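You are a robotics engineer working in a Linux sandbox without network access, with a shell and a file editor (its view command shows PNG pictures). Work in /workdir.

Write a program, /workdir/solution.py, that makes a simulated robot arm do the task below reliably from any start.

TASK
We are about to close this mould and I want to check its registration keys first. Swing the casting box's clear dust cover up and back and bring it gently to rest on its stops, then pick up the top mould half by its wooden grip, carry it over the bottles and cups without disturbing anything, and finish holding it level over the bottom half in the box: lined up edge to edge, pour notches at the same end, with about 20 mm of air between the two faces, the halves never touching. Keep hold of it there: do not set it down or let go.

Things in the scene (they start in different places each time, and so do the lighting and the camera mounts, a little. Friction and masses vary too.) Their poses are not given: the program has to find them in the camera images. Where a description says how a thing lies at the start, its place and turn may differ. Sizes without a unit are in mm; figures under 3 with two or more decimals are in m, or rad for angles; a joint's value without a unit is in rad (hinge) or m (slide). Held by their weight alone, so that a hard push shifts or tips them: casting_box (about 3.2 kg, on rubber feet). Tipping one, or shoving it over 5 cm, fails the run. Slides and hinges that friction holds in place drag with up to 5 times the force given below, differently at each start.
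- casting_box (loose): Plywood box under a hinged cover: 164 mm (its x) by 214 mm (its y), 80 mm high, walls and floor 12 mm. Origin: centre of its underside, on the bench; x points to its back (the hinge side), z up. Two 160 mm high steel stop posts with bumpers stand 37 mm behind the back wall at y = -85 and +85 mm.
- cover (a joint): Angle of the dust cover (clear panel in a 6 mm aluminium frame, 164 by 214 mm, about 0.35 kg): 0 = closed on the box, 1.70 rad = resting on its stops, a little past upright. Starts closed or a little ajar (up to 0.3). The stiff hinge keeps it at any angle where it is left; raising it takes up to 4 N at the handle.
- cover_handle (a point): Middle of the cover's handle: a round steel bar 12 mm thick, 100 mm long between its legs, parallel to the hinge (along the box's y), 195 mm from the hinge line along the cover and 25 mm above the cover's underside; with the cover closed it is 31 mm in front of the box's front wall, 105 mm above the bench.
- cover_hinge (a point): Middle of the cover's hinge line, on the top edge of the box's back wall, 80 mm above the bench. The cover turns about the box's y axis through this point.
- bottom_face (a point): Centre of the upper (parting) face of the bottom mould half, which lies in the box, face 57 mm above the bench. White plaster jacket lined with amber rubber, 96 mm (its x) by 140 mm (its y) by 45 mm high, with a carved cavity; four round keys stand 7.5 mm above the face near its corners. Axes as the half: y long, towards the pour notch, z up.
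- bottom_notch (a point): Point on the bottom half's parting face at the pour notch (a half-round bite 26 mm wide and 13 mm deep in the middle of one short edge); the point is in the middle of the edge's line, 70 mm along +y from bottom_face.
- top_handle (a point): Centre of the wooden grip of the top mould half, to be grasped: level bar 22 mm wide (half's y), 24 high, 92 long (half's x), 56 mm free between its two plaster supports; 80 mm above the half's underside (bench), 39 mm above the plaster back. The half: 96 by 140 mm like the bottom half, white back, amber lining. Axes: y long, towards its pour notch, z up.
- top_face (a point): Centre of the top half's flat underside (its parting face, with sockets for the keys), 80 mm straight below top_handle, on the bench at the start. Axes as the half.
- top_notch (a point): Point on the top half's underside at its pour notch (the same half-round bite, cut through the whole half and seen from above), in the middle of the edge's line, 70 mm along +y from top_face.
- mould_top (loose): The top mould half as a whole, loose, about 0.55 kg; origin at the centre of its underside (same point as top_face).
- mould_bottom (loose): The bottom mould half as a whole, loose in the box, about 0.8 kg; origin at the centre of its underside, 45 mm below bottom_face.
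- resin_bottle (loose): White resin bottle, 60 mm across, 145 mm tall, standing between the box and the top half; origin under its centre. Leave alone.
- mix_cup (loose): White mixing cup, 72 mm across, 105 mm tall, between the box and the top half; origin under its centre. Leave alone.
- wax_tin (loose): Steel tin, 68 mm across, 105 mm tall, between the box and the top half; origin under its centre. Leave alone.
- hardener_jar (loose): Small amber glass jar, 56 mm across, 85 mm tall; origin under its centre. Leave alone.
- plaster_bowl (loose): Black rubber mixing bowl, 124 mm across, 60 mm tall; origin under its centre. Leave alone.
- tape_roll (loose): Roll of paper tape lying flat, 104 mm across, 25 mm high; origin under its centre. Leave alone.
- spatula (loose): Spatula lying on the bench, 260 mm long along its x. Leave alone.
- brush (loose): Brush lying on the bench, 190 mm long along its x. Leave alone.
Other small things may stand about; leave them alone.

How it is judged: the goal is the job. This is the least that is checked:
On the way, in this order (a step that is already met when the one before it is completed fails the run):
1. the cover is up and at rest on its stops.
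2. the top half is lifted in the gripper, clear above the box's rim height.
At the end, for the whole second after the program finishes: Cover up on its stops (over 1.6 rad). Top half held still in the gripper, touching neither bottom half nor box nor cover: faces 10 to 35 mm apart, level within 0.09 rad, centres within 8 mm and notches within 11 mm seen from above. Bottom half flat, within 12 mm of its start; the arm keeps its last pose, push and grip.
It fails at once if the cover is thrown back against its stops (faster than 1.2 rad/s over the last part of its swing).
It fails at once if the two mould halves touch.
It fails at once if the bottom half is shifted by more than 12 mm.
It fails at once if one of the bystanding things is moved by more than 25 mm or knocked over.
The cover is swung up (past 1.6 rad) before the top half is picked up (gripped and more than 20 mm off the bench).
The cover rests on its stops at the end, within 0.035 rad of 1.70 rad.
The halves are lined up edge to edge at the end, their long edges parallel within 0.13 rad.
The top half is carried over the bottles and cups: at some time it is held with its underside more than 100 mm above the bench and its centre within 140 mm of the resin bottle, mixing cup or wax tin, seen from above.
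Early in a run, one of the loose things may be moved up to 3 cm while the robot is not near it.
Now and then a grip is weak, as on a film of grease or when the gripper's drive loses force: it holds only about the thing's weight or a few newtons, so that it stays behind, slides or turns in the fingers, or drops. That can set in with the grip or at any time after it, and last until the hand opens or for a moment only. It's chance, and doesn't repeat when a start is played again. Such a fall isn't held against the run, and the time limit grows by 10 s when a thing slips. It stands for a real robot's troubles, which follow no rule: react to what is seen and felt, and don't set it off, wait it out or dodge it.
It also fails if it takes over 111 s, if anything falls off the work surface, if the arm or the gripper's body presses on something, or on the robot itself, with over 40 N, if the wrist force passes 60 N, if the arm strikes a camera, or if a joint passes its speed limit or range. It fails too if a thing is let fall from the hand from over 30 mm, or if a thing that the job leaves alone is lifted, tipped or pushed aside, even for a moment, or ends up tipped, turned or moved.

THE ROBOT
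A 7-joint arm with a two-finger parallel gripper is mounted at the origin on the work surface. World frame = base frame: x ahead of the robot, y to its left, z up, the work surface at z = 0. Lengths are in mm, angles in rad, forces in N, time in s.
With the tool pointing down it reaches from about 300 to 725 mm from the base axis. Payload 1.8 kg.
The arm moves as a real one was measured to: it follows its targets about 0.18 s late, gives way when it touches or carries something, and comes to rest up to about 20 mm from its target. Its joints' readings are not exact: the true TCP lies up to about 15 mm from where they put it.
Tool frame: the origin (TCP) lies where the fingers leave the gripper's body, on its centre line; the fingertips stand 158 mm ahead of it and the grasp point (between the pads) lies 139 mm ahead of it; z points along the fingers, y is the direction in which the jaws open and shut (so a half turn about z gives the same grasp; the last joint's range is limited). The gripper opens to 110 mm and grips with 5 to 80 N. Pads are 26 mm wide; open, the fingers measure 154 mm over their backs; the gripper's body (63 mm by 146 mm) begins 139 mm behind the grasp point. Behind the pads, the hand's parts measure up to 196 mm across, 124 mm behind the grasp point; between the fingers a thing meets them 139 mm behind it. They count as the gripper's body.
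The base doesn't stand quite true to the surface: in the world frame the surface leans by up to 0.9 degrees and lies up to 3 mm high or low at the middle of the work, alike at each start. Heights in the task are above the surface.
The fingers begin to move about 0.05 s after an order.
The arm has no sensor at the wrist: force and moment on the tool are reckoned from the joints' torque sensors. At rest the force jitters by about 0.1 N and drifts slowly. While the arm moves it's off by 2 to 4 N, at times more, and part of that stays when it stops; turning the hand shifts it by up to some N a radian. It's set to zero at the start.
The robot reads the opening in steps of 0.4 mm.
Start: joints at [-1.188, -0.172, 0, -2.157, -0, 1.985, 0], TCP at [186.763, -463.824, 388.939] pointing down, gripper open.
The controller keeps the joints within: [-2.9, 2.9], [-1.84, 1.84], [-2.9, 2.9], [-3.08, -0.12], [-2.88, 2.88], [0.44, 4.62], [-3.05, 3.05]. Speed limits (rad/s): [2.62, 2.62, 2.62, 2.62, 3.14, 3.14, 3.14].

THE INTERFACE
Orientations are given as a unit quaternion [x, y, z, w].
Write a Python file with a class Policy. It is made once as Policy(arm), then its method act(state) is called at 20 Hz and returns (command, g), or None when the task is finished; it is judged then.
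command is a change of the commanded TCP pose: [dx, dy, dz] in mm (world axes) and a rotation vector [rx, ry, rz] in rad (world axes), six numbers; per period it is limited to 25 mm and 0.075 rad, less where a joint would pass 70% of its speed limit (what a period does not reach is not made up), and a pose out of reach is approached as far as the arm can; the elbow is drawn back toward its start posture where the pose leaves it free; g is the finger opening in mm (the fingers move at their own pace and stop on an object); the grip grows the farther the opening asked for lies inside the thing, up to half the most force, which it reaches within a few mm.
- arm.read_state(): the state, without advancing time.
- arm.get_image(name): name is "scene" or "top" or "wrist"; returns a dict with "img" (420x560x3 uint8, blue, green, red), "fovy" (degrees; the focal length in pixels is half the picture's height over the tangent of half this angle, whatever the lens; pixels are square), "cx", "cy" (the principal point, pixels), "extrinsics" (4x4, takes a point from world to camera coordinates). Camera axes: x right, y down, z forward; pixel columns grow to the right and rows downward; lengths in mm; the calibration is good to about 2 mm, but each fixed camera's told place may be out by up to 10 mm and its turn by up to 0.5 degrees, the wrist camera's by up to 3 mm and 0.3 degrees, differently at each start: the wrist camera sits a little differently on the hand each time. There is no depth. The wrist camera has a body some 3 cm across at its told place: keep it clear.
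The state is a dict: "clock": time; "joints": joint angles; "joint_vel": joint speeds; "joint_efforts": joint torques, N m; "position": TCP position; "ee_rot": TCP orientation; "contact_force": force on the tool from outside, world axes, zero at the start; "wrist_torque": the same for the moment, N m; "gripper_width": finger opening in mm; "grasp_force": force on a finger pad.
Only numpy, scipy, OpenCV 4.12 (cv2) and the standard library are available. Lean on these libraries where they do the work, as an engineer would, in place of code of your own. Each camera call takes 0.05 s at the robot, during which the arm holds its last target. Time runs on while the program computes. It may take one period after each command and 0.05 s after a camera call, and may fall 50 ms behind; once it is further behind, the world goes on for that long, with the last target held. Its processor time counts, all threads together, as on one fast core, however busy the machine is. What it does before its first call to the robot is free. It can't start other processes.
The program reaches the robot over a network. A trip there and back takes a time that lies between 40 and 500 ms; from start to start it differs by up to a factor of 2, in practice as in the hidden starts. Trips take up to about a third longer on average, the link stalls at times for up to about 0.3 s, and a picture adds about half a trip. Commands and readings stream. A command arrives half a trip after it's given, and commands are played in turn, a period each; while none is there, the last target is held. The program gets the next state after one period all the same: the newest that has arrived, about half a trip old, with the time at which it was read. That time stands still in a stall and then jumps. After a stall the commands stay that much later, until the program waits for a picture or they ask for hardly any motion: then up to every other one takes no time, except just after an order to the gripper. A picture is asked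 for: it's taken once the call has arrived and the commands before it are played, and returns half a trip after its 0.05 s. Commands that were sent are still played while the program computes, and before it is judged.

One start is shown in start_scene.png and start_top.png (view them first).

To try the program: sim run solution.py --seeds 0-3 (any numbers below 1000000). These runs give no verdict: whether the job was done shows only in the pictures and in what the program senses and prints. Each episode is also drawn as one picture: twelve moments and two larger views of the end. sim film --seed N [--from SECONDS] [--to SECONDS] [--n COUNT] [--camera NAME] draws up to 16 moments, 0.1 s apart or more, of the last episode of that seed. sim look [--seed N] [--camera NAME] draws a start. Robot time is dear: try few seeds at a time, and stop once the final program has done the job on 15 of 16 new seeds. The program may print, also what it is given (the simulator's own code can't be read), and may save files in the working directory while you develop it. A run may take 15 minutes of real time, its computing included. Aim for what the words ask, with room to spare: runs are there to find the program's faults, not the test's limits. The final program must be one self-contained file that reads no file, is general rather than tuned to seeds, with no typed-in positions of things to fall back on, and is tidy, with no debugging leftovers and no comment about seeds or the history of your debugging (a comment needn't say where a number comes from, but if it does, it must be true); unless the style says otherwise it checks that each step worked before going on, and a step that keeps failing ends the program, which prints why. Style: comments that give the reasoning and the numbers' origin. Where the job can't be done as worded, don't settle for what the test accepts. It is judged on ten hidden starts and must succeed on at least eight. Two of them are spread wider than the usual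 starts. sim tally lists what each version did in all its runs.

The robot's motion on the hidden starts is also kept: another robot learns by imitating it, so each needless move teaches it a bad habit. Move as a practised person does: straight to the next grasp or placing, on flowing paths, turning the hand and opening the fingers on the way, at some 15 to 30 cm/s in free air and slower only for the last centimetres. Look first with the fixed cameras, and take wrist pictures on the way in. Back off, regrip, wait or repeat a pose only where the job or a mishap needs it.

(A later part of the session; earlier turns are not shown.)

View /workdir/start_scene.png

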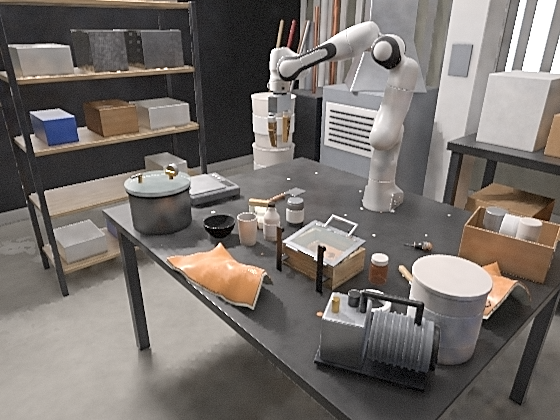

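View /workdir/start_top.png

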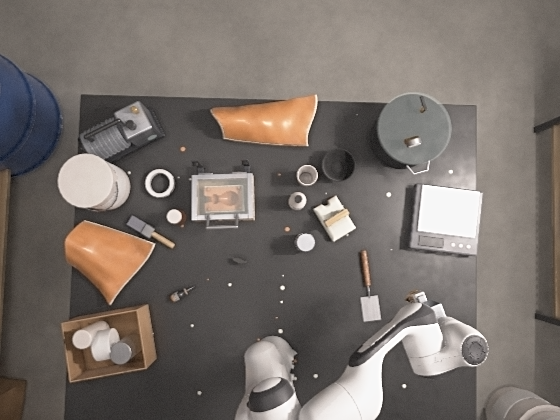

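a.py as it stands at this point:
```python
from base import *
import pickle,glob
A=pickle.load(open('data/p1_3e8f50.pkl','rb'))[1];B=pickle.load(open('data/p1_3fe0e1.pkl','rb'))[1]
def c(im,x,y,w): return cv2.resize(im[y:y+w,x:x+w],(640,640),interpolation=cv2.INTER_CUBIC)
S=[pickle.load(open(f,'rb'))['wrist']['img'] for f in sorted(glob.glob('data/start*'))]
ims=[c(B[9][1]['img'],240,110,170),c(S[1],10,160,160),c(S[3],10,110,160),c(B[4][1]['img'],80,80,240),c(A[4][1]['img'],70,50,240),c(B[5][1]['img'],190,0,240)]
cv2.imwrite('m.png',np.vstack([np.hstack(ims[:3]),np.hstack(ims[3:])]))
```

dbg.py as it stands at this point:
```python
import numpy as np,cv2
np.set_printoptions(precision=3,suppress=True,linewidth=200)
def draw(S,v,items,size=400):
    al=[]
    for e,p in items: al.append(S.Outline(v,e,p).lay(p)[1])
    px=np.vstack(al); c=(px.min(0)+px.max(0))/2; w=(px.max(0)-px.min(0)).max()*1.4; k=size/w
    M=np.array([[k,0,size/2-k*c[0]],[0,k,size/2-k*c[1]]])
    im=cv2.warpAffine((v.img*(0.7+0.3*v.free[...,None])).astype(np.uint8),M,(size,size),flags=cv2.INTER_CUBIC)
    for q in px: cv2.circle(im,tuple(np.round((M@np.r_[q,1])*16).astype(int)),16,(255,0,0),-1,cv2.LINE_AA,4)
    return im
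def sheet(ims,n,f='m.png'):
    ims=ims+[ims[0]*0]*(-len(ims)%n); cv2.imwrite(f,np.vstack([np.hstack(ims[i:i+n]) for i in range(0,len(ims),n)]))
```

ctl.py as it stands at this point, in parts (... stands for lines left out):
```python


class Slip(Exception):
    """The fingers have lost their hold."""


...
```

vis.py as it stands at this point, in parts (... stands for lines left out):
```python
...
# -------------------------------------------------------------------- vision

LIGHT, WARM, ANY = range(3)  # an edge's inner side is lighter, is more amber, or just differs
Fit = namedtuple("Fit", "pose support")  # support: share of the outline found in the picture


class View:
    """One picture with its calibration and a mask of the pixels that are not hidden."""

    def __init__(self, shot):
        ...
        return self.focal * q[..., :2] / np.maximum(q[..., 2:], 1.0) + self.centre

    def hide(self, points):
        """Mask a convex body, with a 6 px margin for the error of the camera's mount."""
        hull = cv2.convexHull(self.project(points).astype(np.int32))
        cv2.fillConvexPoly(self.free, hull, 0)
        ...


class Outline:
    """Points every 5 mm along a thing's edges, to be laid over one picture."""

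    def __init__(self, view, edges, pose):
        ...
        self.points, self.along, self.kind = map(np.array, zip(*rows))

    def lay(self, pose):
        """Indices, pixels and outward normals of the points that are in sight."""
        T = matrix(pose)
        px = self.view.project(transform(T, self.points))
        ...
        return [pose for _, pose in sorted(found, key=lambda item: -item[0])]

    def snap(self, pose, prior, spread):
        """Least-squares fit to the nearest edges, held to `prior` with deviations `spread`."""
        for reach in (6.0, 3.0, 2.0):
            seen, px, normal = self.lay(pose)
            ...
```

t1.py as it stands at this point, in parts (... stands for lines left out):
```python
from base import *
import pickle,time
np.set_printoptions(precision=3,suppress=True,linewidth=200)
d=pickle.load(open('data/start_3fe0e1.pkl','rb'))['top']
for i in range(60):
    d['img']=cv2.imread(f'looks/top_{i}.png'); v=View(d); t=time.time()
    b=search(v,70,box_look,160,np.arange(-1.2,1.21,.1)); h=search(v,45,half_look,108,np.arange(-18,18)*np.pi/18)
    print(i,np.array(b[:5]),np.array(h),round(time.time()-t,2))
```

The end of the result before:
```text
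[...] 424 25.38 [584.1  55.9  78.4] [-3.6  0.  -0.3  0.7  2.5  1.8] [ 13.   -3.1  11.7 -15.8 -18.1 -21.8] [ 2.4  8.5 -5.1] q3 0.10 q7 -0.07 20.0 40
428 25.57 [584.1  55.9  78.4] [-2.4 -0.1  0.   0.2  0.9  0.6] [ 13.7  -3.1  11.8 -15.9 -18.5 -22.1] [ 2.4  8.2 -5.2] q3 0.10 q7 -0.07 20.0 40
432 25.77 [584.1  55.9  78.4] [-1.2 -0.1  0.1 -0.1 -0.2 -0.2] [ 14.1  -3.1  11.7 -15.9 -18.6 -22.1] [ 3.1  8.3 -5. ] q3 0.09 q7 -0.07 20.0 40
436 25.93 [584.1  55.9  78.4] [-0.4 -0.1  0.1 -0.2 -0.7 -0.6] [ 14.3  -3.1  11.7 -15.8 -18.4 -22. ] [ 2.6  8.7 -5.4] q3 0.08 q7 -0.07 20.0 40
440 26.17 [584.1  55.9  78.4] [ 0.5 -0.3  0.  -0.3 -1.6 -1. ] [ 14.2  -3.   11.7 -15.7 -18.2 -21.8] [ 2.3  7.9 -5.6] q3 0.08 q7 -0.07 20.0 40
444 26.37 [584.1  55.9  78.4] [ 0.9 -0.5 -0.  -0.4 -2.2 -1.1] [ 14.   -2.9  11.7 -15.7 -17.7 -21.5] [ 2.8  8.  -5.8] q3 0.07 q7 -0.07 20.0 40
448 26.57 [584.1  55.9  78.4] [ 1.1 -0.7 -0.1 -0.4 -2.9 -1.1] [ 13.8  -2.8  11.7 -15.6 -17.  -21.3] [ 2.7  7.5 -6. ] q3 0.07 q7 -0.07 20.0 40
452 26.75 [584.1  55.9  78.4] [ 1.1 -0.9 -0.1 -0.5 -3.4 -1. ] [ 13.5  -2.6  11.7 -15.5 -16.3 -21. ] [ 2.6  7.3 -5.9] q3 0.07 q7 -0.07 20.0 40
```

```bash
cd /workdir; cat > solution.py <<'E'
"""Open the casting box's cover, then hold the top mould half 20 mm over the bottom half.

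The overhead camera places the box and the top half to about 2 cm. Each thing is then measured
with the wrist camera on the way in, by fitting its known outline to the picture's edges. The two
halves are last measured in one and the same picture, so that the errors of the joint readings
and of the camera's mount drop out of their alignment.

A pose is [x, y, z, yaw, roll, pitch] in mm and rad. Steps are generators that yield once a period.
"""
import itertools
from collections import deque, namedtuple

import cv2
import numpy as np
from numpy.lib.stride_tricks import sliding_window_view
from scipy.interpolate import BSpline
from scipy.optimize import least_squares
from scipy.spatial.distance import cdist
from scipy.spatial.transform import Rotation

cv2.setNumThreads(1)  # The time of all threads is charged, so more of them gain nothing.

X, Y, Z, YAW, ROLL, PITCH = range(6)

# From the task's description.
PERIOD = 0.05
GRASP_AHEAD, TIPS_AHEAD = 139.0, 158.0  # from the TCP
HINGE = np.array([82.0, 0.0, 80.0])     # in the box's frame
HANDLE = np.array([-195.0, 0.0, 25.0])  # in the cover's frame, whose origin is the hinge
HANDLE_THICKNESS, GRIP_THICKNESS = 12.0, 22.0
COVER_OPEN = 1.70
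BOTTOM_FACE_HEIGHT = 57.0
GRIP_HEIGHT = 80.0
GAP = 20.0
BOTTLE_HEIGHT = 145.0                   # the tallest thing on the way
LAST_JOINT_LIMIT = 3.05

# Measured in wrist pictures.
FRAME_WIDTH = 18.0      # of the cover's aluminium frame
TOP_SIDE_HEIGHT = 26.0  # where the top half's upright sides meet its domed back
JACKET = 4.5            # plaster rim round the amber face, on all sides but the notch's

# Chosen.
CARRY_HEIGHT = BOTTLE_HEIGHT + 50       # of the underside: room for sag and rounded corners
HANDLE_OPENING = HANDLE_THICKNESS + 32  # the inner finger fits the 25 mm between bar and cover
GRIP_OPENING = GRIP_THICKNESS + 34      # the fingers stay within the half's own outline
MIN_SUPPORT = 0.55                      # sound fits find 0.7 or more of their outline
ATTEMPTS = 4


class Failure(Exception):
    """The job cannot be finished."""


class Slip(Exception):
    """The fingers have lost their hold."""


# ---------------------------------------------------------------------------------- geometry

def matrix(pose):
    """4x4 transform of a pose. Pitch is the innermost turn, so for the cover it is the hinge's."""
    T = np.eye(4)
    T[:3, :3] = Rotation.from_euler("ZXY", pose[3:]).as_matrix()
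    T[:3, 3] = pose[:3]
    return T


def pose_of(T, near_yaw):
    """Inverse of matrix(). Yaw stays unwrapped, since it decides where the last joint stands."""
    yaw, roll, pitch = Rotation.from_matrix(T[:3, :3]).as_euler("ZXY")
    return np.r_[T[:3, 3], near_yaw + wrap(yaw - near_yaw), roll, pitch]


def wrap(angle):
    return (angle + np.pi) % (2 * np.pi) - np.pi


def transform(T, points):
    return np.asarray(points, float) @ T[:3, :3].T + T[:3, 3]


def place(pose, points):
    """World coordinates of points given in a pose's own frame."""
    return transform(matrix(pose), points)


def level(point, yaw):
    return np.r_[point, yaw, 0.0, 0.0]


def altered(pose, index, value):
    pose = np.array(pose, float)
    pose[index] = value
    return pose


def raised(pose, by):
    return altered(pose, Z, pose[Z] + by)


def backed_off(pose, by):
    """A hand pose drawn back along its fingers."""
    return np.r_[place(pose, (0, 0, by)), pose[3:]]


def bearing(pose):
    return np.arctan2(pose[Y], pose[X])


def corners(xs, ys, zs):
    return list(itertools.product(xs, ys, zs))


def curve(*poses):
    """Path from the first pose to the last that rounds each corner from mid-leg to mid-leg."""
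    degree = min(2, len(poses) - 1)
    knots = np.r_[[0] * degree, np.linspace(0, 1, len(poses) - degree + 1), [1] * degree]
    return BSpline(knots, np.array(poses), degree)(np.linspace(0, 1, 200))


# ------------------------------------------------------------------------------------ vision

LIGHT, WARM, ANY = range(3)  # an edge's inner side is lighter, is more amber, or just differs
Fit = namedtuple("Fit", "pose support")  # support: share of the outline found in the picture


class View:
    """One picture with its calibration and a mask of the pixels that are not hidden."""

    def __init__(self, shot):
        img = shot["img"].astype(np.float32)
        # Two channels: LIGHT is grey, WARM is red less blue.
        self.tones = cv2.transform(img, np.array([[1 / 3, 1 / 3, 1 / 3], [-1, 0, 1]]))
        self.free = np.ones(img.shape[:2], np.uint8)
        self.focal = 0.5 * img.shape[0] / np.tan(np.radians(shot["fovy"]) / 2)
        self.centre = np.array([shot["cx"], shot["cy"]])
        self.from_world = np.asarray(shot["extrinsics"], float)
        self.to_world = np.linalg.inv(self.from_world)

    def project(self, points):
        q = transform(self.from_world, points)
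        return self.focal * q[..., :2] / np.maximum(q[..., 2:], 1.0) + self.centre

    def hide(self, points):
        """Mask a convex body, with a 6 px margin for the error of the camera's mount."""
        hull = cv2.convexHull(self.project(points).astype(np.int32))
        cv2.fillConvexPoly(self.free, hull, 0)
        cv2.polylines(self.free, [hull], True, 0, 12)


class WristView(View):
    """A wrist picture, with the TCP's pose at that instant and the hand masked."""

    def __init__(self, shot, tcp_in_camera, opening):
        super().__init__(shot)
        self.tcp = self.to_world @ tcp_in_camera
        parts = [corners((-10, 32), (-73, 73), (0,))]  # the gripper's body
        for side in (-1, 1):  # a wedge-shaped finger and its carrier, sized from the pictures
            pad = side * opening / 2
            parts.append(corners((-13, 13), (pad, pad + 2 * side), (TIPS_AHEAD,))
                         + corners((-15, 15), (pad, pad + 36 * side), (50,)))
            parts.append(corners((-22, 22), (pad, pad + 45 * side), (10, 45)))
        for part in parts:
            self.hide(transform(self.tcp, part))


def sample(image, pixels, interpolation=cv2.INTER_LINEAR):
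    return cv2.remap(image, pixels.astype(np.float32), None, interpolation)


def rectangle(x0, x1, y0, y1, heights, kind):
    """Edges (start, end, kind), anticlockwise from above: the sides at +x, +y, -x and -y."""
    ring = [(x1, y0), (x1, y1), (x0, y1), (x0, y0), (x1, y0)]
    return [((*a, z), (*b, z), kind)
            for a, b, z in zip(ring, ring[1:], np.broadcast_to(heights, 4))]


def slab(eye, x0, x1, y0, y1, thickness):
    """Silhouette of a light slab: where a side is in sight, its far edge makes the outline."""
    near, far = (thickness, 0.0) if eye[Z] > 0 else (0.0, thickness)
    in_sight = [eye[X] > x1, eye[Y] > y1, eye[X] < x0, eye[Y] < y0]
    return rectangle(x0, x1, y0, y1, np.where(in_sight, far, near), LIGHT)


# Each of these gives a thing's edges in its own frame, as seen from the point `eye` in it.

def cover_edges(eye):
    w = FRAME_WIDTH
    return (slab(eye, -164, 0, -107, 107, 6.0)
            + rectangle(w - 164, -w, w - 107, 107 - w, 6.0 if eye[Z] > 0 else 0.0, ANY)
            + rectangle(HANDLE[X] - 6, HANDLE[X] + 6, -56, 56, HANDLE[Z], LIGHT))


def raised_cover_edges(eye):
    """Raised, the metal mirrors the room and may be darker than what lies behind it."""
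    return [(a, b, ANY) for a, b, _ in cover_edges(eye)]


def top_edges(eye):
    # The grip's edges are rounded, which puts its outline about 2 mm under its top.
    return (slab(eye, -48, 48, -70, 70, TOP_SIDE_HEIGHT)
            + rectangle(-46, 46, -11, 11, GRIP_HEIGHT + 10, WARM))


def bottom_edges(_eye):
    return (rectangle(-48, 48, -70, 70, 0.0, LIGHT)
            + rectangle(JACKET - 48, 48 - JACKET, JACKET - 70, 70, 0.0, WARM))


class Outline:
    """Points every 5 mm along a thing's edges, to be laid over one picture."""

    def __init__(self, view, edges, pose):
        self.view = view
        eye = transform(np.linalg.inv(matrix(pose)), view.to_world[:3, 3])
        rows = []
        for a, b, kind in edges(eye):
            length = np.linalg.norm(np.subtract(b, a))
            along = np.subtract(b, a) / length
            # Seen from below, an anticlockwise ring runs clockwise.
            rows += [(a + s * along, along * np.sign(eye[Z]), kind)
                     for s in np.arange(4, length - 3, 5)]
        self.points, self.along, self.kind = map(np.array, zip(*rows))

    def lay(self, pose):
        """Indices, pixels and outward normals of the points that are in sight."""
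        T = matrix(pose)
        px = self.view.project(transform(T, self.points))
        t = self.view.project(transform(T, self.points + self.along)) - px
        normal = np.c_[-t[:, 1], t[:, 0]] / np.linalg.norm(t, axis=1, keepdims=True)
        seen = np.flatnonzero(sample(self.view.free, px[None], cv2.INTER_NEAREST)[0])
        return seen, px[seen], normal[seen]

    def slide(self, guesses, reach):
        """The guess that fits best when shifted by up to `reach` px, with that shift applied."""
        r = reach // 2  # The search runs at half size.
        small = cv2.pyrDown(self.view.tones)
        grad = np.stack([cv2.Sobel(small, -1, 1, 0), cv2.Sobel(small, -1, 0, 1)], -1) / 8
        # Saturating from about 5 levels a pixel lets a faint edge count like a glaring one.
        grad /= np.hypot(grad[..., :1], grad[..., 1:]) + 5
        grad = grad.transpose(2, 3, 0, 1) * self.view.free[::2, ::2]
        grad = np.pad(grad, [(0, 0), (0, 0), (r, r + 1), (r, r + 1)])
        windows = sliding_window_view(grad, (2 * r + 1, 2 * r + 1), axis=(2, 3))
        found = []
        for guess in guesses:
            seen, px, normal = self.lay(guess)
            signed = self.kind[seen] != ANY
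            u, v = np.round(px[signed] / 2).astype(int).T
            score = np.tensordot(-normal[signed].astype(np.float32),
                                 windows[self.kind[seen][signed], :, v, u])
            _, best, _, at = cv2.minMaxLoc(score)
            # The thing's middle and 1 mm steps along x and y turn pixels into a level shift.
            middle = self.view.project(place(guess, self.points.mean(0)) + np.eye(3, k=-1))
            shift = np.linalg.solve((middle[1:] - middle[0]).T, 2.0 * (np.array(at) - r))
            found.append((best, guess + np.r_[shift, 0, 0, 0, 0]))
        return max(found, key=lambda item: item[0])[1]

    def snap(self, pose, prior, spread):
        """Least-squares fit to the nearest edges, held to `prior` with deviations `spread`."""
        for reach in (6.0, 3.0, 2.0):
            seen, px, normal = self.lay(pose)
            if len(seen) < 0.25 * len(self.points):
                return Fit(pose, 0.0)
            steps = np.arange(-reach, reach + 0.1, 0.2)
            line = px[:, None] + steps[:, None] * normal[:, None]
            drop = (sample(self.view.tones, line - 0.8 * normal[:, None], cv2.INTER_CUBIC)
                    - sample(self.view.tones, line + 0.8 * normal[:, None], cv2.INTER_CUBIC))
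            rows = np.arange(len(seen))
            drop = np.dstack([drop, np.linalg.norm(drop, axis=2)])[rows, :, self.kind[seen]]
            # An edge is a peak of the drop that stands clear of the pixel noise; near ones win.
            peak = (drop >= np.roll(drop, 1, 1)) & (drop >= np.roll(drop, -1, 1)) & (drop > 6)
            peak[:, [0, -1]] = False
            best = np.argmax(peak * drop * np.exp(-(steps / reach) ** 2), axis=1)
            hit = peak[rows, best]
            points, edge, normal = self.points[seen][hit], line[rows, best][hit], normal[hit]

            def misfit(p):
                off = np.sum((self.view.project(place(p, points)) - edge) * normal, axis=1)
                # Points more than 0.7 px off are likely on another edge and count for less.
                return np.r_[off / (1 + (off / 0.7) ** 2) ** 0.3, (p - prior) / spread]

            result = least_squares(misfit, pose, x_scale=[1] * 3 + [0.01] * 3, method="lm", ftol=1e-3)
            pose = result.x
        return Fit(pose, np.sum(np.abs(result.fun[:-6]) < 0.7) / len(seen))


def best_of(fits):
    return max(fits, key=lambda fit: fit.support)


def locate(view, edges, guesses, spread, reach, turn=0.2):
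    """Best fit of a thing that lies within `reach` px and `turn` rad of yaw of one of the guesses."""
    fits = []
    for guess in guesses:
        start = guess
        if reach:
            yaws = guess[YAW] + np.arange(-turn, turn + 0.01, 0.05)
            start = Outline(view, edges, guess).slide([altered(guess, YAW, a) for a in yaws], reach)
        fits.append(Outline(view, edges, start).snap(start, guess, spread))
    return best_of(fits)


def notch_first(view, pose, height, channel):
    """A half's pose, turned if need be so that +y points to the end that has a bite out of it."""
    def bite(end):
        beside, hole = (place(pose, corners(xs, (62 * end, 65 * end), (height,)))
                        for xs in ((-26, -20, 20, 26), (-4, -1, 1, 4)))
        tones = sample(view.tones, view.project([beside, hole]))[..., channel]
        return np.mean(tones[0] - tones[1])

    return pose if bite(1) >= bite(-1) else altered(pose, YAW, pose[YAW] + np.pi)


# Each of these gives a thing's expected lightness and warmth from above, and how far they apply.

def box_pattern(x, y):
    frame, panel, amber = (x < 82) & (y < 107), (x < 64) & (y < 89), (x < 44) & (y < 66)
    return frame - 0.4 * (panel & ~amber), amber, (x < 98) & (y < 123)


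def top_pattern(x, y):
    body, grip = (x < 47) & (y < 69), (x < 46) & (y < 13)
    return body, 0.1 * body + 0.6 * grip, (x < 62) & (y < 84)


def search_bench(view, pattern, height, yaws, count):
    """Best matches of a pattern on a plan of the bench before the robot, 4 mm to the cell."""
    cell, n = 4.0, 40
    xs, ys = np.arange(100, 920, cell), np.arange(-680, 680, cell)
    pixels = view.project(np.stack(np.meshgrid(xs, ys, height, indexing="ij"), -1)[:, :, 0])
    grey, red = cv2.split(sample(view.tones, pixels))
    seen = sample(view.free, pixels, cv2.INTER_NEAREST) > 0
    # Both cues are ratios (to the dark bench, to the pixel's own grey), so lighting drops out.
    light = np.clip(grey / np.median(grey[seen]) - 1, -0.1, 0.8) / 0.8
    warm = np.clip(5 * red / (grey + 10) - 0.3, 0, 1)
    cues = np.dstack([light * seen, warm * seen]).astype(np.float32)
    energy = np.sum(cues ** 2, axis=2)
    x, y = np.mgrid[-n:n + 1, -n:n + 1] * cell
    cost = []
    for c, s in zip(np.cos(yaws), np.sin(yaws)):
        *wanted, extent = pattern(abs(x * c + y * s), abs(y * c - x * s))
        wanted, extent = np.dstack(wanted).astype(np.float32), extent.astype(np.float32)
        # The mean squared difference over the pattern's extent, multiplied out.
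        cost.append((cv2.matchTemplate(energy, extent, cv2.TM_CCORR) + np.sum(wanted ** 2)
                     - 2 * cv2.matchTemplate(cues, wanted, cv2.TM_CCORR)) / extent.sum())
    cost, matches = np.array(cost), []
    for _ in range(count):
        k, i, j = np.unravel_index(cost.argmin(), cost.shape)
        matches.append(level((xs[i + n], ys[j + n], 0.0), yaws[k]))
        cost[:, max(i - 12, 0):i + 13, max(j - 12, 0):j + 13] = np.inf
    return matches


def find_box(view):
    # The pattern is symmetric; the handle is taken to be on the side nearer the robot.
    return search_bench(view, box_pattern, 70.0, np.linspace(-1.2, 1.2, 21), 1)[0]


def find_top_half(view, spread, reach):
    """Of the places that look like the top half, the one that its outline fits best."""
    places = search_bench(view, top_pattern, 35.0, np.arange(16) * np.pi / 16, 3)
    pose, support = locate(view, top_edges, places, spread, reach)
    return Fit(notch_first(view, pose, TOP_SIDE_HEIGHT, LIGHT), support)


# ------------------------------------------------------------------------------------ motion

HAND = matrix([0, 0, GRASP_AHEAD, 0, np.pi, 0])  # in the TCP's frame: z up, the camera at +x
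FREE_SPEED = 300.0
# mm per rad: at FREE_SPEED a turn runs at 1.4 rad/s, just inside the interface's limit.
LEVER = np.array([1, 1, 1, 215, 215, 215])
MAX_TRIM = np.array([30, 30, 30, 0.08, 0.08, 0.08])  # the arm rests up to 20 mm off its target
LAG = 10  # periods from a command to its reading: the arm's 0.18 s plus a trip, as measured


class Hand:
    """Steers one frame fixed to the tool: the grasp point, or the face of the half it holds."""

    def __init__(self, state):
        self.state = state
        self.sent = self.tcp()  # the sum of the commands so far
        self.frame = HAND
        self.target = pose_of(self.sent @ HAND, state["joints"][0] - state["joints"][6])
        self.recent = deque([self.target] * (LAG + 5), maxlen=LAG + 5)
        self.trim = np.zeros(6)  # added to the target against sag and joint friction
        self.trimming = True     # off in contact, where it would only build up force
        self.holding = False
        self.opening = state["gripper_width"]

    def tcp(self):
        T = np.eye(4)
        T[:3, :3] = Rotation.from_quat(self.state["ee_rot"]).as_matrix()
        T[:3, 3] = self.state["position"]
        return T

    def pose(self):
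        return pose_of(self.tcp() @ self.frame, self.target[YAW])

    def sense(self, state):
        """Take in a reading and integrate the error that is not just delay."""
        fresh = state["clock"] > self.state["clock"]
        self.state = state
        if fresh and self.trimming:
            # The delay varies, so the reading is set against the nearest target of about its age.
            past = np.array(self.recent)[:9]
            errors = past - self.pose()
            error = errors[np.argmin(np.linalg.norm(errors * LEVER, axis=1))]
            # 1.2 /s is stable with half a second of delay; errors at speed say little about rest.
            speed = np.linalg.norm((past[-1] - past[0]) * LEVER) / (8 * PERIOD)
            gain = 1.2 * PERIOD / (1 + (speed / 100) ** 2)
            self.trim = np.clip(self.trim + gain * error, -MAX_TRIM, MAX_TRIM)

    def command(self):
        self.recent.append(self.target)
        wanted = matrix(self.target + self.trim) @ np.linalg.inv(self.frame)
        shift = wanted[:3, 3] - self.sent[:3, 3]
        turn = Rotation.from_matrix(wanted[:3, :3] @ self.sent[:3, :3].T).as_rotvec()
        excess = max(1.0, np.linalg.norm(shift) / 25, np.linalg.norm(turn) / 0.075)
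        step = np.r_[shift, turn] / excess
        self.sent[:3, 3] += step[:3]
        self.sent[:3, :3] = Rotation.from_rotvec(step[3:]).as_matrix() @ self.sent[:3, :3]
        return step, self.opening

    def steer_by(self, frame):
        """Change the steered frame without moving the arm."""
        change = np.linalg.inv(self.frame) @ frame

        def convert(pose):
            return pose_of(matrix(pose) @ change, pose[YAW])

        self.trim = convert(self.target + self.trim) - convert(self.target)
        self.target = convert(self.target)
        self.recent.extend([convert(pose) for pose in self.recent])
        self.frame = frame

    def tick(self):
        yield
        # Fingers that close to half the thinnest thing have nothing between them.
        if self.holding and self.state["gripper_width"] < HANDLE_THICKNESS / 2:
            self.holding = False
            raise Slip

    def wait(self, seconds):
        for _ in range(round(seconds / PERIOD)):
            yield from self.tick()

    def follow(self, path, speed=FREE_SPEED, brake=600.0, end_speed=15.0):
        """Run along a path, gaining 800 mm/s2 at its start and losing `brake` at its end."""
        legs = np.linalg.norm(np.diff(path * LEVER, axis=0).reshape(-1, 2, 3), axis=2).max(axis=1)
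        along = np.r_[0, np.cumsum(legs)]
        done = v = 0.0
        while done < along[-1]:
            left = max(along[-1] - done - v * PERIOD, 0)
            v = min(speed, v + 800 * PERIOD, np.sqrt(end_speed ** 2 + 2 * brake * left))
            done += v * PERIOD
            self.target = np.array([np.interp(done, along, column) for column in path.T])
            yield from self.tick()

    def move(self, *poses, **pace):
        yield from self.follow(curve(self.target, *poses), **pace)

    def arrive(self, within, patience=2.0):
        """Let the arm catch up, until it is `within` mm of the target both across and in height."""
        for _ in range(round(patience / PERIOD)):
            error = self.pose() - self.target
            if max(np.hypot(error[X], error[Y]), abs(error[Z])) < within:
                return True
            yield from self.tick()
        return False

    def grip(self, thickness):
        """Close with full force. True once the pads press firmly on something that thick."""
        self.trimming = False
        self.opening = 0.0
        for _ in range(round(1.5 / PERIOD)):
            yield
            # The pads give: a firm grip reads 40 N and up to 4 mm under the true thickness.
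            if abs(self.state["gripper_width"] - thickness) < 5 and self.state["grasp_force"] > 15:
                self.holding = True
                break
        return self.holding

    def release(self, opening):
        self.holding = False
        self.opening = opening
        self.steer_by(HAND)
        yield from self.wait(0.2)


# -------------------------------------------------------------------------------------- task

def box_under(cover):
    return level(place(level(cover[:3], cover[YAW]), -HINGE), cover[YAW])


def at_handle(cover, angle):
    """Hand pose with the jaws across the handle, the cover being at that angle.

    The round bar turns between the pads, so the hand need only lean along by a quarter of the
    swing. That keeps the wrist within reach at the far end and the hand high above the box.
    """
    point = place(altered(cover, PITCH, angle), HANDLE)
    return np.r_[point, cover[YAW] + np.pi / 2, -0.1 - 0.25 * angle, 0.0]


def angle_at(cover, hand_pose):
    """The cover's angle that puts its handle nearest to the hand."""
    x, _, z = transform(np.linalg.inv(matrix(altered(cover, PITCH, 0))), hand_pose[:3])
    return np.arctan2(z, -x) - np.arctan2(HANDLE[Z], -HANDLE[X])


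def carry_path(start, end, box):
    """Straight up, over the bottles and round the front of the upright cover, then down."""
    up, over = (altered(pose, Z, box[Z] + CARRY_HEIGHT) for pose in (start, end))
    side = np.sign(transform(np.linalg.inv(matrix(box)), start[:3])[Y])
    cover_line = place(box, corners((HINGE[X] + 10,), np.linspace(-107, 107, 9), (0,)))[:, :2]
    paths = []
    for detour in range(60, 301, 40):
        # Coming in along the box's y from farther out gives the cover a wider berth.
        via = place(level(over[:3], box[YAW]), (0, side * detour, 0))
        share = detour / (detour + np.linalg.norm(via - up[:3]))
        via = level(via, end[YAW] + share * (start[YAW] - end[YAW]))
        path = curve(start, raised(up, -70), up, (3 * up + via) / 4, via, raised(over, -15), end)
        # The half's corners are 85 mm from its centre; 40 mm more is clearance enough.
        paths.append((min(cdist(path[:, :2], cover_line).min(), 125), path))
    return max(paths, key=lambda item: item[0])[1]


class Policy:
    def __init__(self, arm):
        self.arm = arm
        self.hand = None
        self.tcp_in_camera = None
        self.cover = self.bottom = self.top = None  # where each was last seen
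        self.script = self.job()

    def act(self, state):
        if self.hand is None:
            self.hand = Hand(state)
        self.hand.sense(state)
        try:
            next(self.script)
        except StopIteration:
            return None
        except Failure as why:
            print("Stopped:", why)
            return None
        return self.hand.command()

    def job(self):
        # With the arm still at rest, one wrist picture tells where the camera sits on the hand.
        self.tcp_in_camera = self.arm.get_image("wrist")["extrinsics"] @ self.hand.tcp()
        overhead = View(self.arm.get_image("top"))
        self.top = find_top_half(overhead, (20, 20, 2, 0.3, 0.005, 0.005), reach=4).pose
        yield from self.sight_cover(find_box(overhead))
        yield from self.open_cover()
        yield from self.bring_top_half()

    def look(self):
        hand = self.hand
        opening = hand.state["gripper_width"] if hand.holding else hand.opening
        hand.recent.extend([hand.target] * 6)  # A picture holds the target for about 0.3 s.
        return WristView(self.arm.get_image("wrist"), self.tcp_in_camera, opening)

    # The cover.

    def sight_cover(self, box):
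        """Measure the cover on the way in, from where the fingers hide none of its four sides."""
        self.hand.opening = HANDLE_OPENING
        for attempt in range(ATTEMPTS):
            vantage = place(box, (-75, -95, 245 + 20 * attempt))
            yield from self.hand.move(level(vantage, box[YAW] + np.pi / 2))
            view = self.look()
            shut = level(place(box, HINGE), box[YAW])
            guesses = [altered(shut, PITCH, angle) for angle in np.linspace(0, 0.3, 5)]
            self.cover, support = locate(view, cover_edges, guesses, (50, 50, 8, 0.3, 0.015, 0.5), 60)
            if support >= MIN_SUPPORT:
                return
            box = find_box(view)
        raise Failure("the cover cannot be made out in the wrist pictures")

    def open_cover(self):
        hand = self.hand
        way_in = [backed_off(at_handle(self.cover, self.cover[PITCH]), 90)]
        for _ in range(ATTEMPTS):
            grasp = at_handle(self.cover, self.cover[PITCH])
            yield from hand.move(*way_in, backed_off(grasp, 30), grasp, brake=300)
            yield from hand.arrive(8)
            try:
                if (yield from hand.grip(HANDLE_THICKNESS)):
                    yield from self.swing_cover()
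            except Slip:
                print("The handle slipped out of the fingers.")
            # A lost handle is noticed late, so the cover may then be well behind the hand.
            angle, behind = angle_at(self.cover, hand.pose()), 0.05 if hand.holding else 0.5
            if hand.holding:
                hand.target = at_handle(self.cover, angle)  # takes the push off as the fingers open
            yield from hand.release(HANDLE_OPENING)
            view = self.look()
            hand.trimming = True
            self.measure_raised_cover(view, angle, behind)
            # The picture gives the angle to about 0.02 rad.
            if self.cover[PITCH] > COVER_OPEN - 0.04:
                self.find_bottom_half(view)
                return
            print(f"The cover is at {self.cover[PITCH]:.2f} rad: taking the handle again.")
            way_in = [backed_off(hand.target, 50),
                      backed_off(at_handle(self.cover, self.cover[PITCH]), 70)]
        raise Failure("the cover could not be brought to its stops")

    def swing_cover(self):
        """Swing the held cover nearly open, then ease it on until it is felt to stop."""
        hand, cover = self.hand, self.cover
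        # 150 mm/s at the handle is 0.76 rad/s.
        ordered = max(COVER_OPEN - 0.06, cover[PITCH])
        arc = np.array([at_handle(cover, a) for a in np.linspace(cover[PITCH], ordered, 100)])
        yield from hand.follow(arc, speed=150, brake=250, end_speed=40)
        clocks, angles = [], []
        while ordered < COVER_OPEN + 0.2:
            angle = angle_at(cover, hand.pose())
            clocks.append(hand.state["clock"])
            angles.append(angle)
            # The arm yields to the hinge's unknown drag, so go by where the hand really is, plus
            # the orders still under way. The last creep, 8 mm/s, adds only a few N before the
            # stop is noticed, which matters: about 10 N at this height would rock the box.
            heading_for = angle + ordered - angle_at(cover, hand.recent[-LAG])
            gained = angle - np.interp(clocks[-1] - 0.25, clocks, angles, left=-np.inf)
            if angle > COVER_OPEN - 0.03 and gained < 0.002 or heading_for > COVER_OPEN + 0.06:
                return
            ordered += PERIOD * np.clip(4 * (COVER_OPEN - heading_for), 0.04, 0.2)
            hand.target = at_handle(cover, ordered)
            yield from hand.tick()

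    def measure_raised_cover(self, view, angle, behind):
        """The hinge is known by now, so only the angle is searched: near the hand, else all over."""
        for low, high in ((max(angle - behind, 0), angle + 0.05), (0, COVER_OPEN + 0.05)):
            guesses = [altered(self.cover, PITCH, a) for a in np.arange(high, low - 0.02, -0.025)]
            fit = locate(view, raised_cover_edges, guesses, (3, 3, 3, 0.02, 0.015, 0.2), 0)
            if fit.support >= MIN_SUPPORT + 0.1:  # edges of any polarity match by chance more often
                self.cover = fit.pose
                return
        raise Failure("the cover's angle cannot be made out")

    # The mould.

    def find_bottom_half(self, view):
        """Look into the opened box: the end that the notch is at decides how the top is taken."""
        spread = (20, 20, 6, 0.3, 0.015, 0.015)
        guess = raised(box_under(self.cover), BOTTOM_FACE_HEIGHT)
        guess = notch_first(view, locate(view, bottom_edges, [guess], spread, 24).pose, 0.0, WARM)
        self.bottom, support = locate(view, bottom_edges, [guess], spread, 0)
        if support < MIN_SUPPORT:
            raise Failure("the bottom half cannot be made out in the box")

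    def half_turn(self):
        """Hand yaw less mould yaw, 0 or pi, so that the camera ends on the hinge side.

        From there it looks past the carried half into the box as the half comes in from the front.
        """
        return 0.0 if np.cos(self.bottom[YAW] - self.cover[YAW]) > 0 else -np.pi

    def goal(self):
        # The bench leans by 0.016 rad at most, so level in the world is level enough.
        return level(raised(self.bottom, GAP)[:3], self.bottom[YAW] + self.half_turn())

    def over_top_half(self):
        """Hand pose for measuring the top half, with the fingertips 35 mm above the bottles.

        With the tool down the last joint stands at bearing less yaw, to within the 0.2 rad that
        the elbow's swing adds.
        """
        most = LAST_JOINT_LIMIT - 0.3
        turn = np.clip(wrap(self.top[YAW] + self.half_turn() - bearing(self.top)), -most, most)
        return level((*self.top[:2], BOTTLE_HEIGHT + 55), bearing(self.top) + turn)

    def bring_top_half(self):
        hand = self.hand
        # Leave the handle along the fingers and keep that height until past the cover.
        clear, hover = backed_off(hand.target, 65), self.over_top_half()
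        yield from hand.move(backed_off(hand.target, 25), clear,
                             altered((clear + hover) / 2, Z, clear[Z]), hover)
        for _ in range(ATTEMPTS):
            try:
                if (yield from self.take_top_half()) and (yield from self.line_up()):
                    return
            except Slip:
                print("The top half slipped out of the fingers.")
                # Look for it from above where it was lost, high enough to see where it went.
                self.top = level((*hand.pose()[:2], 0.0), hand.pose()[YAW] - self.half_turn())
                yield from hand.release(GRIP_OPENING)
                hand.trimming = True
                yield from hand.move(altered(self.over_top_half(), Z, CARRY_HEIGHT + GRIP_HEIGHT))
        raise Failure("the top half could not be kept in a firm grip")

    def sight_top_half(self):
        """Measure the top half from above; move and look again only if it is not as expected."""
        hand = self.hand
        spread = (50, 50, 10, 0.3, 0.015, 0.015)
        for _ in range(ATTEMPTS):
            view = self.look()
            fit = locate(view, top_edges, [self.top], spread, 70)
            if fit.support < MIN_SUPPORT + 0.15:
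                fit = best_of([fit, find_top_half(view, spread, reach=20)])
            if fit.support < MIN_SUPPORT:
                yield from hand.move(raised(hand.target, 60))
                continue
            self.top = notch_first(view, fit.pose, TOP_SIDE_HEIGHT, LIGHT)
            hover = self.over_top_half()
            away = hover - hand.target
            if np.hypot(away[X], away[Y]) < 80 and abs(wrap(away[YAW])) < 0.9:
                return
            yield from hand.move(altered(hover, Z, hand.target[Z]), hover)
        raise Failure("the top half is not to be seen lying flat on the bench")

    def take_top_half(self):
        hand = self.hand
        yield from self.sight_top_half()
        here = hand.pose()
        # 3 mm past the grip's middle leaves more pad to slide on and 17 mm above the plaster.
        grasp = level(place(self.top, (0, 0, GRIP_HEIGHT - 3)), self.top[YAW] + self.half_turn())
        # Where the last joint cannot quite turn far enough, the closing pads turn the half instead.
        joint = hand.state["joints"][6] + bearing(grasp) - bearing(here)
        most = LAST_JOINT_LIMIT - 0.09
        grasp[YAW] = here[YAW] + np.clip(wrap(grasp[YAW] - here[YAW]), joint - most, joint + most)
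        hand.opening = GRIP_OPENING
        yield from hand.move(raised(grasp, 100), raised(grasp, 40), grasp, brake=300)
        yield from hand.arrive(7)
        if not (yield from hand.grip(GRIP_THICKNESS)):
            print("No firm grip on the top half: taking it again.")
            yield from self.let_go()
            return False
        # The pads centre and square the half; only its place along them depends on the approach.
        x, _, z = transform(np.linalg.inv(matrix(hand.pose())), self.top[:3])
        hand.steer_by(HAND @ matrix(level((x, 0, z), 0)))
        return True

    def let_go(self):
        yield from self.hand.release(GRIP_OPENING)
        self.hand.trimming = True
        yield from self.hand.move(altered(self.hand.target, Z, self.over_top_half()[Z]))

    def measure_held_half(self, view):
        """Steer by the half as it really sits in the fingers. Returns how far it has shifted."""
        hand = self.hand
        spread = (5, 3, 5, 0.03, 0.015, 0.05)

        def slid(down, pitch):
            about_grip = matrix([0, 0, GRIP_HEIGHT - down, 0, 0, pitch])
            T = view.tcp @ hand.frame @ about_grip @ matrix(level((0, 0, -GRIP_HEIGHT), 0))
            return pose_of(T, hand.target[YAW])

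        expected = slid(0, 0)
        fit = locate(view, top_edges, [expected], spread, 16, turn=0)
        if fit.support < MIN_SUPPORT + 0.15:
            guesses = [slid(down, pitch) for down in (0, 12) for pitch in np.linspace(-0.3, 0.3, 7)]
            fit = locate(view, top_edges, guesses, spread, 16, turn=0)
        if fit.support < MIN_SUPPORT:
            return np.inf
        hand.steer_by(np.linalg.inv(view.tcp) @ matrix(fit.pose))
        view.hide(place(fit.pose, corners((-48, 48), (-70, 70), (0, TOP_SIDE_HEIGHT + 5))))
        view.hide(place(fit.pose, corners((-46, 46), (-15, 15), (0, GRIP_HEIGHT + 12))))
        return np.linalg.norm((fit.pose - expected)[:3])

    def line_up(self):
        """Carry the held half to the box and hold it over the bottom half."""
        hand = self.hand
        hand.trimming = True
        # 55 mm short of the goal and 45 mm above it, the camera sees three sides of each half.
        vantage = level(place(self.goal(), (-55, 0, 45)), self.goal()[YAW])
        path = carry_path(hand.target, vantage, box_under(self.cover))
        yield from hand.follow(path, brake=400)
        view = self.look()
        self.measure_held_half(view)
        fit = locate(view, bottom_edges, [self.bottom], (8, 8, 3, 0.05, 0.01, 0.01), 12, turn=0.05)
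        if fit.support < MIN_SUPPORT:
            raise Failure("the bottom half cannot be made out past the top half")
        self.bottom = fit.pose
        goal = self.goal()
        # The underside ends 3 mm below the rim, so it must be inside the walls well before that.
        yield from hand.move(raised(goal, 40), raised(goal, 15), goal, speed=150, brake=150)
        for _ in range(ATTEMPTS):
            yield from hand.arrive(2, patience=3.0)
            view = self.look()
            self.measure_held_half(view)
            error = pose_of(view.tcp @ hand.frame, goal[YAW]) - goal
            if np.hypot(error[X], error[Y]) < 3.5 and abs(error[Z]) < 4 and max(abs(error[3:])) < 0.05:
                print(f"Holding the top half {GAP + error[Z]:.0f} mm over the bottom half, "
                      f"{np.hypot(error[X], error[Y]):.1f} mm off centre.")
                return True
            yield from hand.move(goal, speed=50)
        raise Failure("the top half does not stay lined up")
E
cat > dbg.py <<'E'
import numpy as np,cv2
np.set_printoptions(precision=3,suppress=True,linewidth=200)
def draw(S,v,img,items,size=400,text=''):
    al=[]
    for e,p in items: al.append(S.Outline(v,e,p).lay(p)[1])
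    px=np.vstack(al)
    if len(px)<2: px=np.array([[0,0],[560,420.]])
    c=(px.min(0)+px.max(0))/2; w=(px.max(0)-px.min(0)).max()*1.4; k=size/w
    M=np.array([[k,0,size/2-k*c[0]],[0,k,size/2-k*c[1]]])
    im=cv2.warpAffine((img*(0.7+0.3*v.free[...,None])).astype(np.uint8),M,(size,size),flags=cv2.INTER_CUBIC)
    for q in px: cv2.circle(im,tuple(np.round((M@np.r_[q,1])*16).astype(int)),14,(255,0,0),-1,cv2.LINE_AA,4)
    if text=='n': cv2.circle(im,tuple((M@np.r_[v.project(S.place(p,(0,85,26))),1]).astype(int)),4,(0,0,255),-1)
    else: cv2.putText(im,text,(3,14),0,.5,(0,255,0))
    return im
def sheet(ims,n,f='m.png'):
    ims=ims+[ims[0]*0]*(-len(ims)%n); cv2.imwrite(f,np.vstack([np.hstack(ims[i:i+n]) for i in range(0,len(ims),n)]))
E
for s in $(seq 60 119); do p=$(sim look --seed $s --camera top | awk '{print $2}'); cp $p looks/top_$s.png; done
cat > t1.py <<'E'
import solution as S; from solution import *; from dbg import *
import pickle,time
d=pickle.load(open('data/start_3fe0e1.pkl','rb'))['top']; ims=[]
def disc(x,y): r=np.hypot(x,y); return r<33,r*0,(r<46)&(r>-1)
for i in range(120):
    d['img']=cv2.imread(f'looks/top_{i}.png'); v=View(d); t=time.time()
    b=find_box(v); sp=(20, 20, 2, 0.3, 0.005, 0.005); f=find_top_half(v,sp,4); t=time.time()-t
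    sups=[locate(v,top_edges,[p],sp,4).support for p in search_bench(v, top_pattern, 35.0, np.arange(16) * np.pi / 16, 3)]
    ds=np.array([p[:2] for p in search_bench(v,disc,100.,np.zeros(1),8) if f.pose[1]-60<p[1]<b[1] and p[0]>330 and np.hypot(*(p-f.pose)[:2])>70 and np.hypot(*(p-b)[:2])>120][:3])
    P=carry_path(f.pose,level(place(b,(-55,0,122)),b[3]),b); cl=cdist(P[:,:2],place(b,corners((92,),np.linspace(-107,107,9),(0,)))[:,:2]).min()
    near=cdist(P[P[:,2]>110,:2],ds).min(0)
    if near.min()>70 or cl<125 or np.argmax(sups) or sups[0]-max(sups[1:])<.12: print(i,b[:4],f.pose[:4],np.array(sups),near.round(),round(cl),round(t,2))
    ims.append(draw(S,v,d['img'],[(top_edges,f.pose)],140,'n'))
sheet(ims,12)
E
python3 t1.py
```

View /workdir/m.png

```text
8 [612.   216.     0.    -0.12] [ 488.546 -159.574   -0.18     0.462] [0.962 0.315 0.231] [124. 114.] 147 0.2
19 [560.    52.     0.    -0.36] [ 420.08  -234.335   -0.401    2.631] [0.946 0.215 0.308] [ 90. 115.] 142 0.2
22 [580.   104.     0.     0.12] [ 579.227 -212.081    0.285    5.961] [0.931 0.315 0.154] [180. 101.  72.] 144 0.2
30 [516.   224.     0.     0.12] [ 465.592 -282.618    0.088    1.321] [0.285 0.938 0.369] [ 69. 193.] 147 0.2
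35 [548.    64.     0.    -0.12] [ 529.11  -207.918    0.08     5.935] [0.931 0.454 0.431] [130. 146.] 125 0.2
39 [608.   148.     0.    -0.12] [ 514.445 -134.513   -0.554    0.593] [0.962 0.262 0.262] [171. 116.] 147 0.21
55 [600.   76.    0.   -0.6] [ 505.427 -160.885   -0.382    6.136] [0.954 0.323 0.177] [110. 152.] 127 0.2
60 [628.   156.     0.     0.24] [ 499.024 -347.859   -0.548    2.732] [0.831 0.231 0.231] [112. 102. 107.] 147 0.2
64 [568.   168.     0.     0.48] [ 569.89  -359.65     0.372    1.977] [0.938 0.185 0.185] [ 75.  72. 166.] 147 0.2
65 [628.    84.     0.     0.12] [ 455.883 -338.609    0.252    0.107] [0.962 0.3   0.323] [ 91. 102. 150.] 147 0.2
70 [520.   120.     0.    -0.48] [ 498.261 -272.782   -0.454    2.355] [0.9   0.323 0.269] [ 73. 146. 126.] 126 0.2
72 [540. 116.   0.   0.] [ 417.443 -206.173    0.199    2.592] [0.954 0.262 0.392] [ 89. 170.] 147 0.2
74 [528.   108.     0.     0.12] [ 575.102 -256.14     0.415    0.232] [0.946 0.323 0.254] [ 97. 150.] 135 0.2
75 [520.   164.     0.     0.48] [ 427.993 -382.395   -0.456    5.308] [0.892 0.246 0.292] [ 71. 128. 304.] 147 0.2
76 [568.    12.     0.    -0.24] [ 559.727 -361.678    0.023    4.116] [0.792 0.185 0.292] [ 83. 100.] 127 0.2
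79 [584.    20.     0.     0.12] [ 592.572 -251.577    0.143    0.408] [0.946 0.246 0.338] [101. 152.] 139 0.2
83 [604.     8.     0.    -0.12] [ 533.128 -245.905   -0.151    5.771] [0.931 0.5   0.515] [123. 132.] 143 0.2
86 [560.    80.     0.    -0.36] [ 484.232 -177.03    -0.1      2.384] [0.946 0.223 0.2  ] [102. 141.] 131 0.2
97 [548.   240.     0.     0.48] [ 629.386 -193.845    0.171    0.625] [0.923 0.315 0.2  ] [110.  70.] 147 0.2
98 [568. 220.   0.   0.] [ 381.817 -403.105    0.13     3.373] [0.231 0.369 0.415] [ 40. 250. 178.] 147 0.2
101 [568.     0.     0.     0.12] [ 527.635 -395.418    0.031    3.051] [0.877 0.262 0.246] [ 97. 118. 137.] 147 0.2
103 [580.   -12.     0.     0.12] [ 438.925 -318.974    0.047   -0.071] [0.962 0.062 0.238] [162.  89.] 147 0.2
105 [524.   168.     0.    -0.12] [ 581.562 -225.643    0.073    2.303] [0.931 0.285 0.238] [117. 136. 268.] 137 0.2
110 [560.     0.     0.    -0.36] [ 435.197 -233.183    0.03     1.895] [0.931 0.354 0.308] [245.  82.] 142 0.2
112 [628.   152.     0.    -0.12] [ 486.647 -363.411    0.054    0.567] [0.885 0.423 0.446] [132. 105.] 147 0.2
115 [568.   128.     0.     0.48] [ 586.662 -164.616    0.273    0.599] [0.954 0.215 0.485] [122. 177.  93.] 147 0.2
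116 [624.  184.    0.    0.6] [ 421.15  -409.324   -0.024    4.553] [0.923 0.238 0.231] [71. 86. 70.] 147 0.2
117 [572.    60.     0.     0.36] [ 399.122 -284.405    0.092    5.322] [0.908 0.308 0.523] [104. 103. 293.] 147 0.21
```

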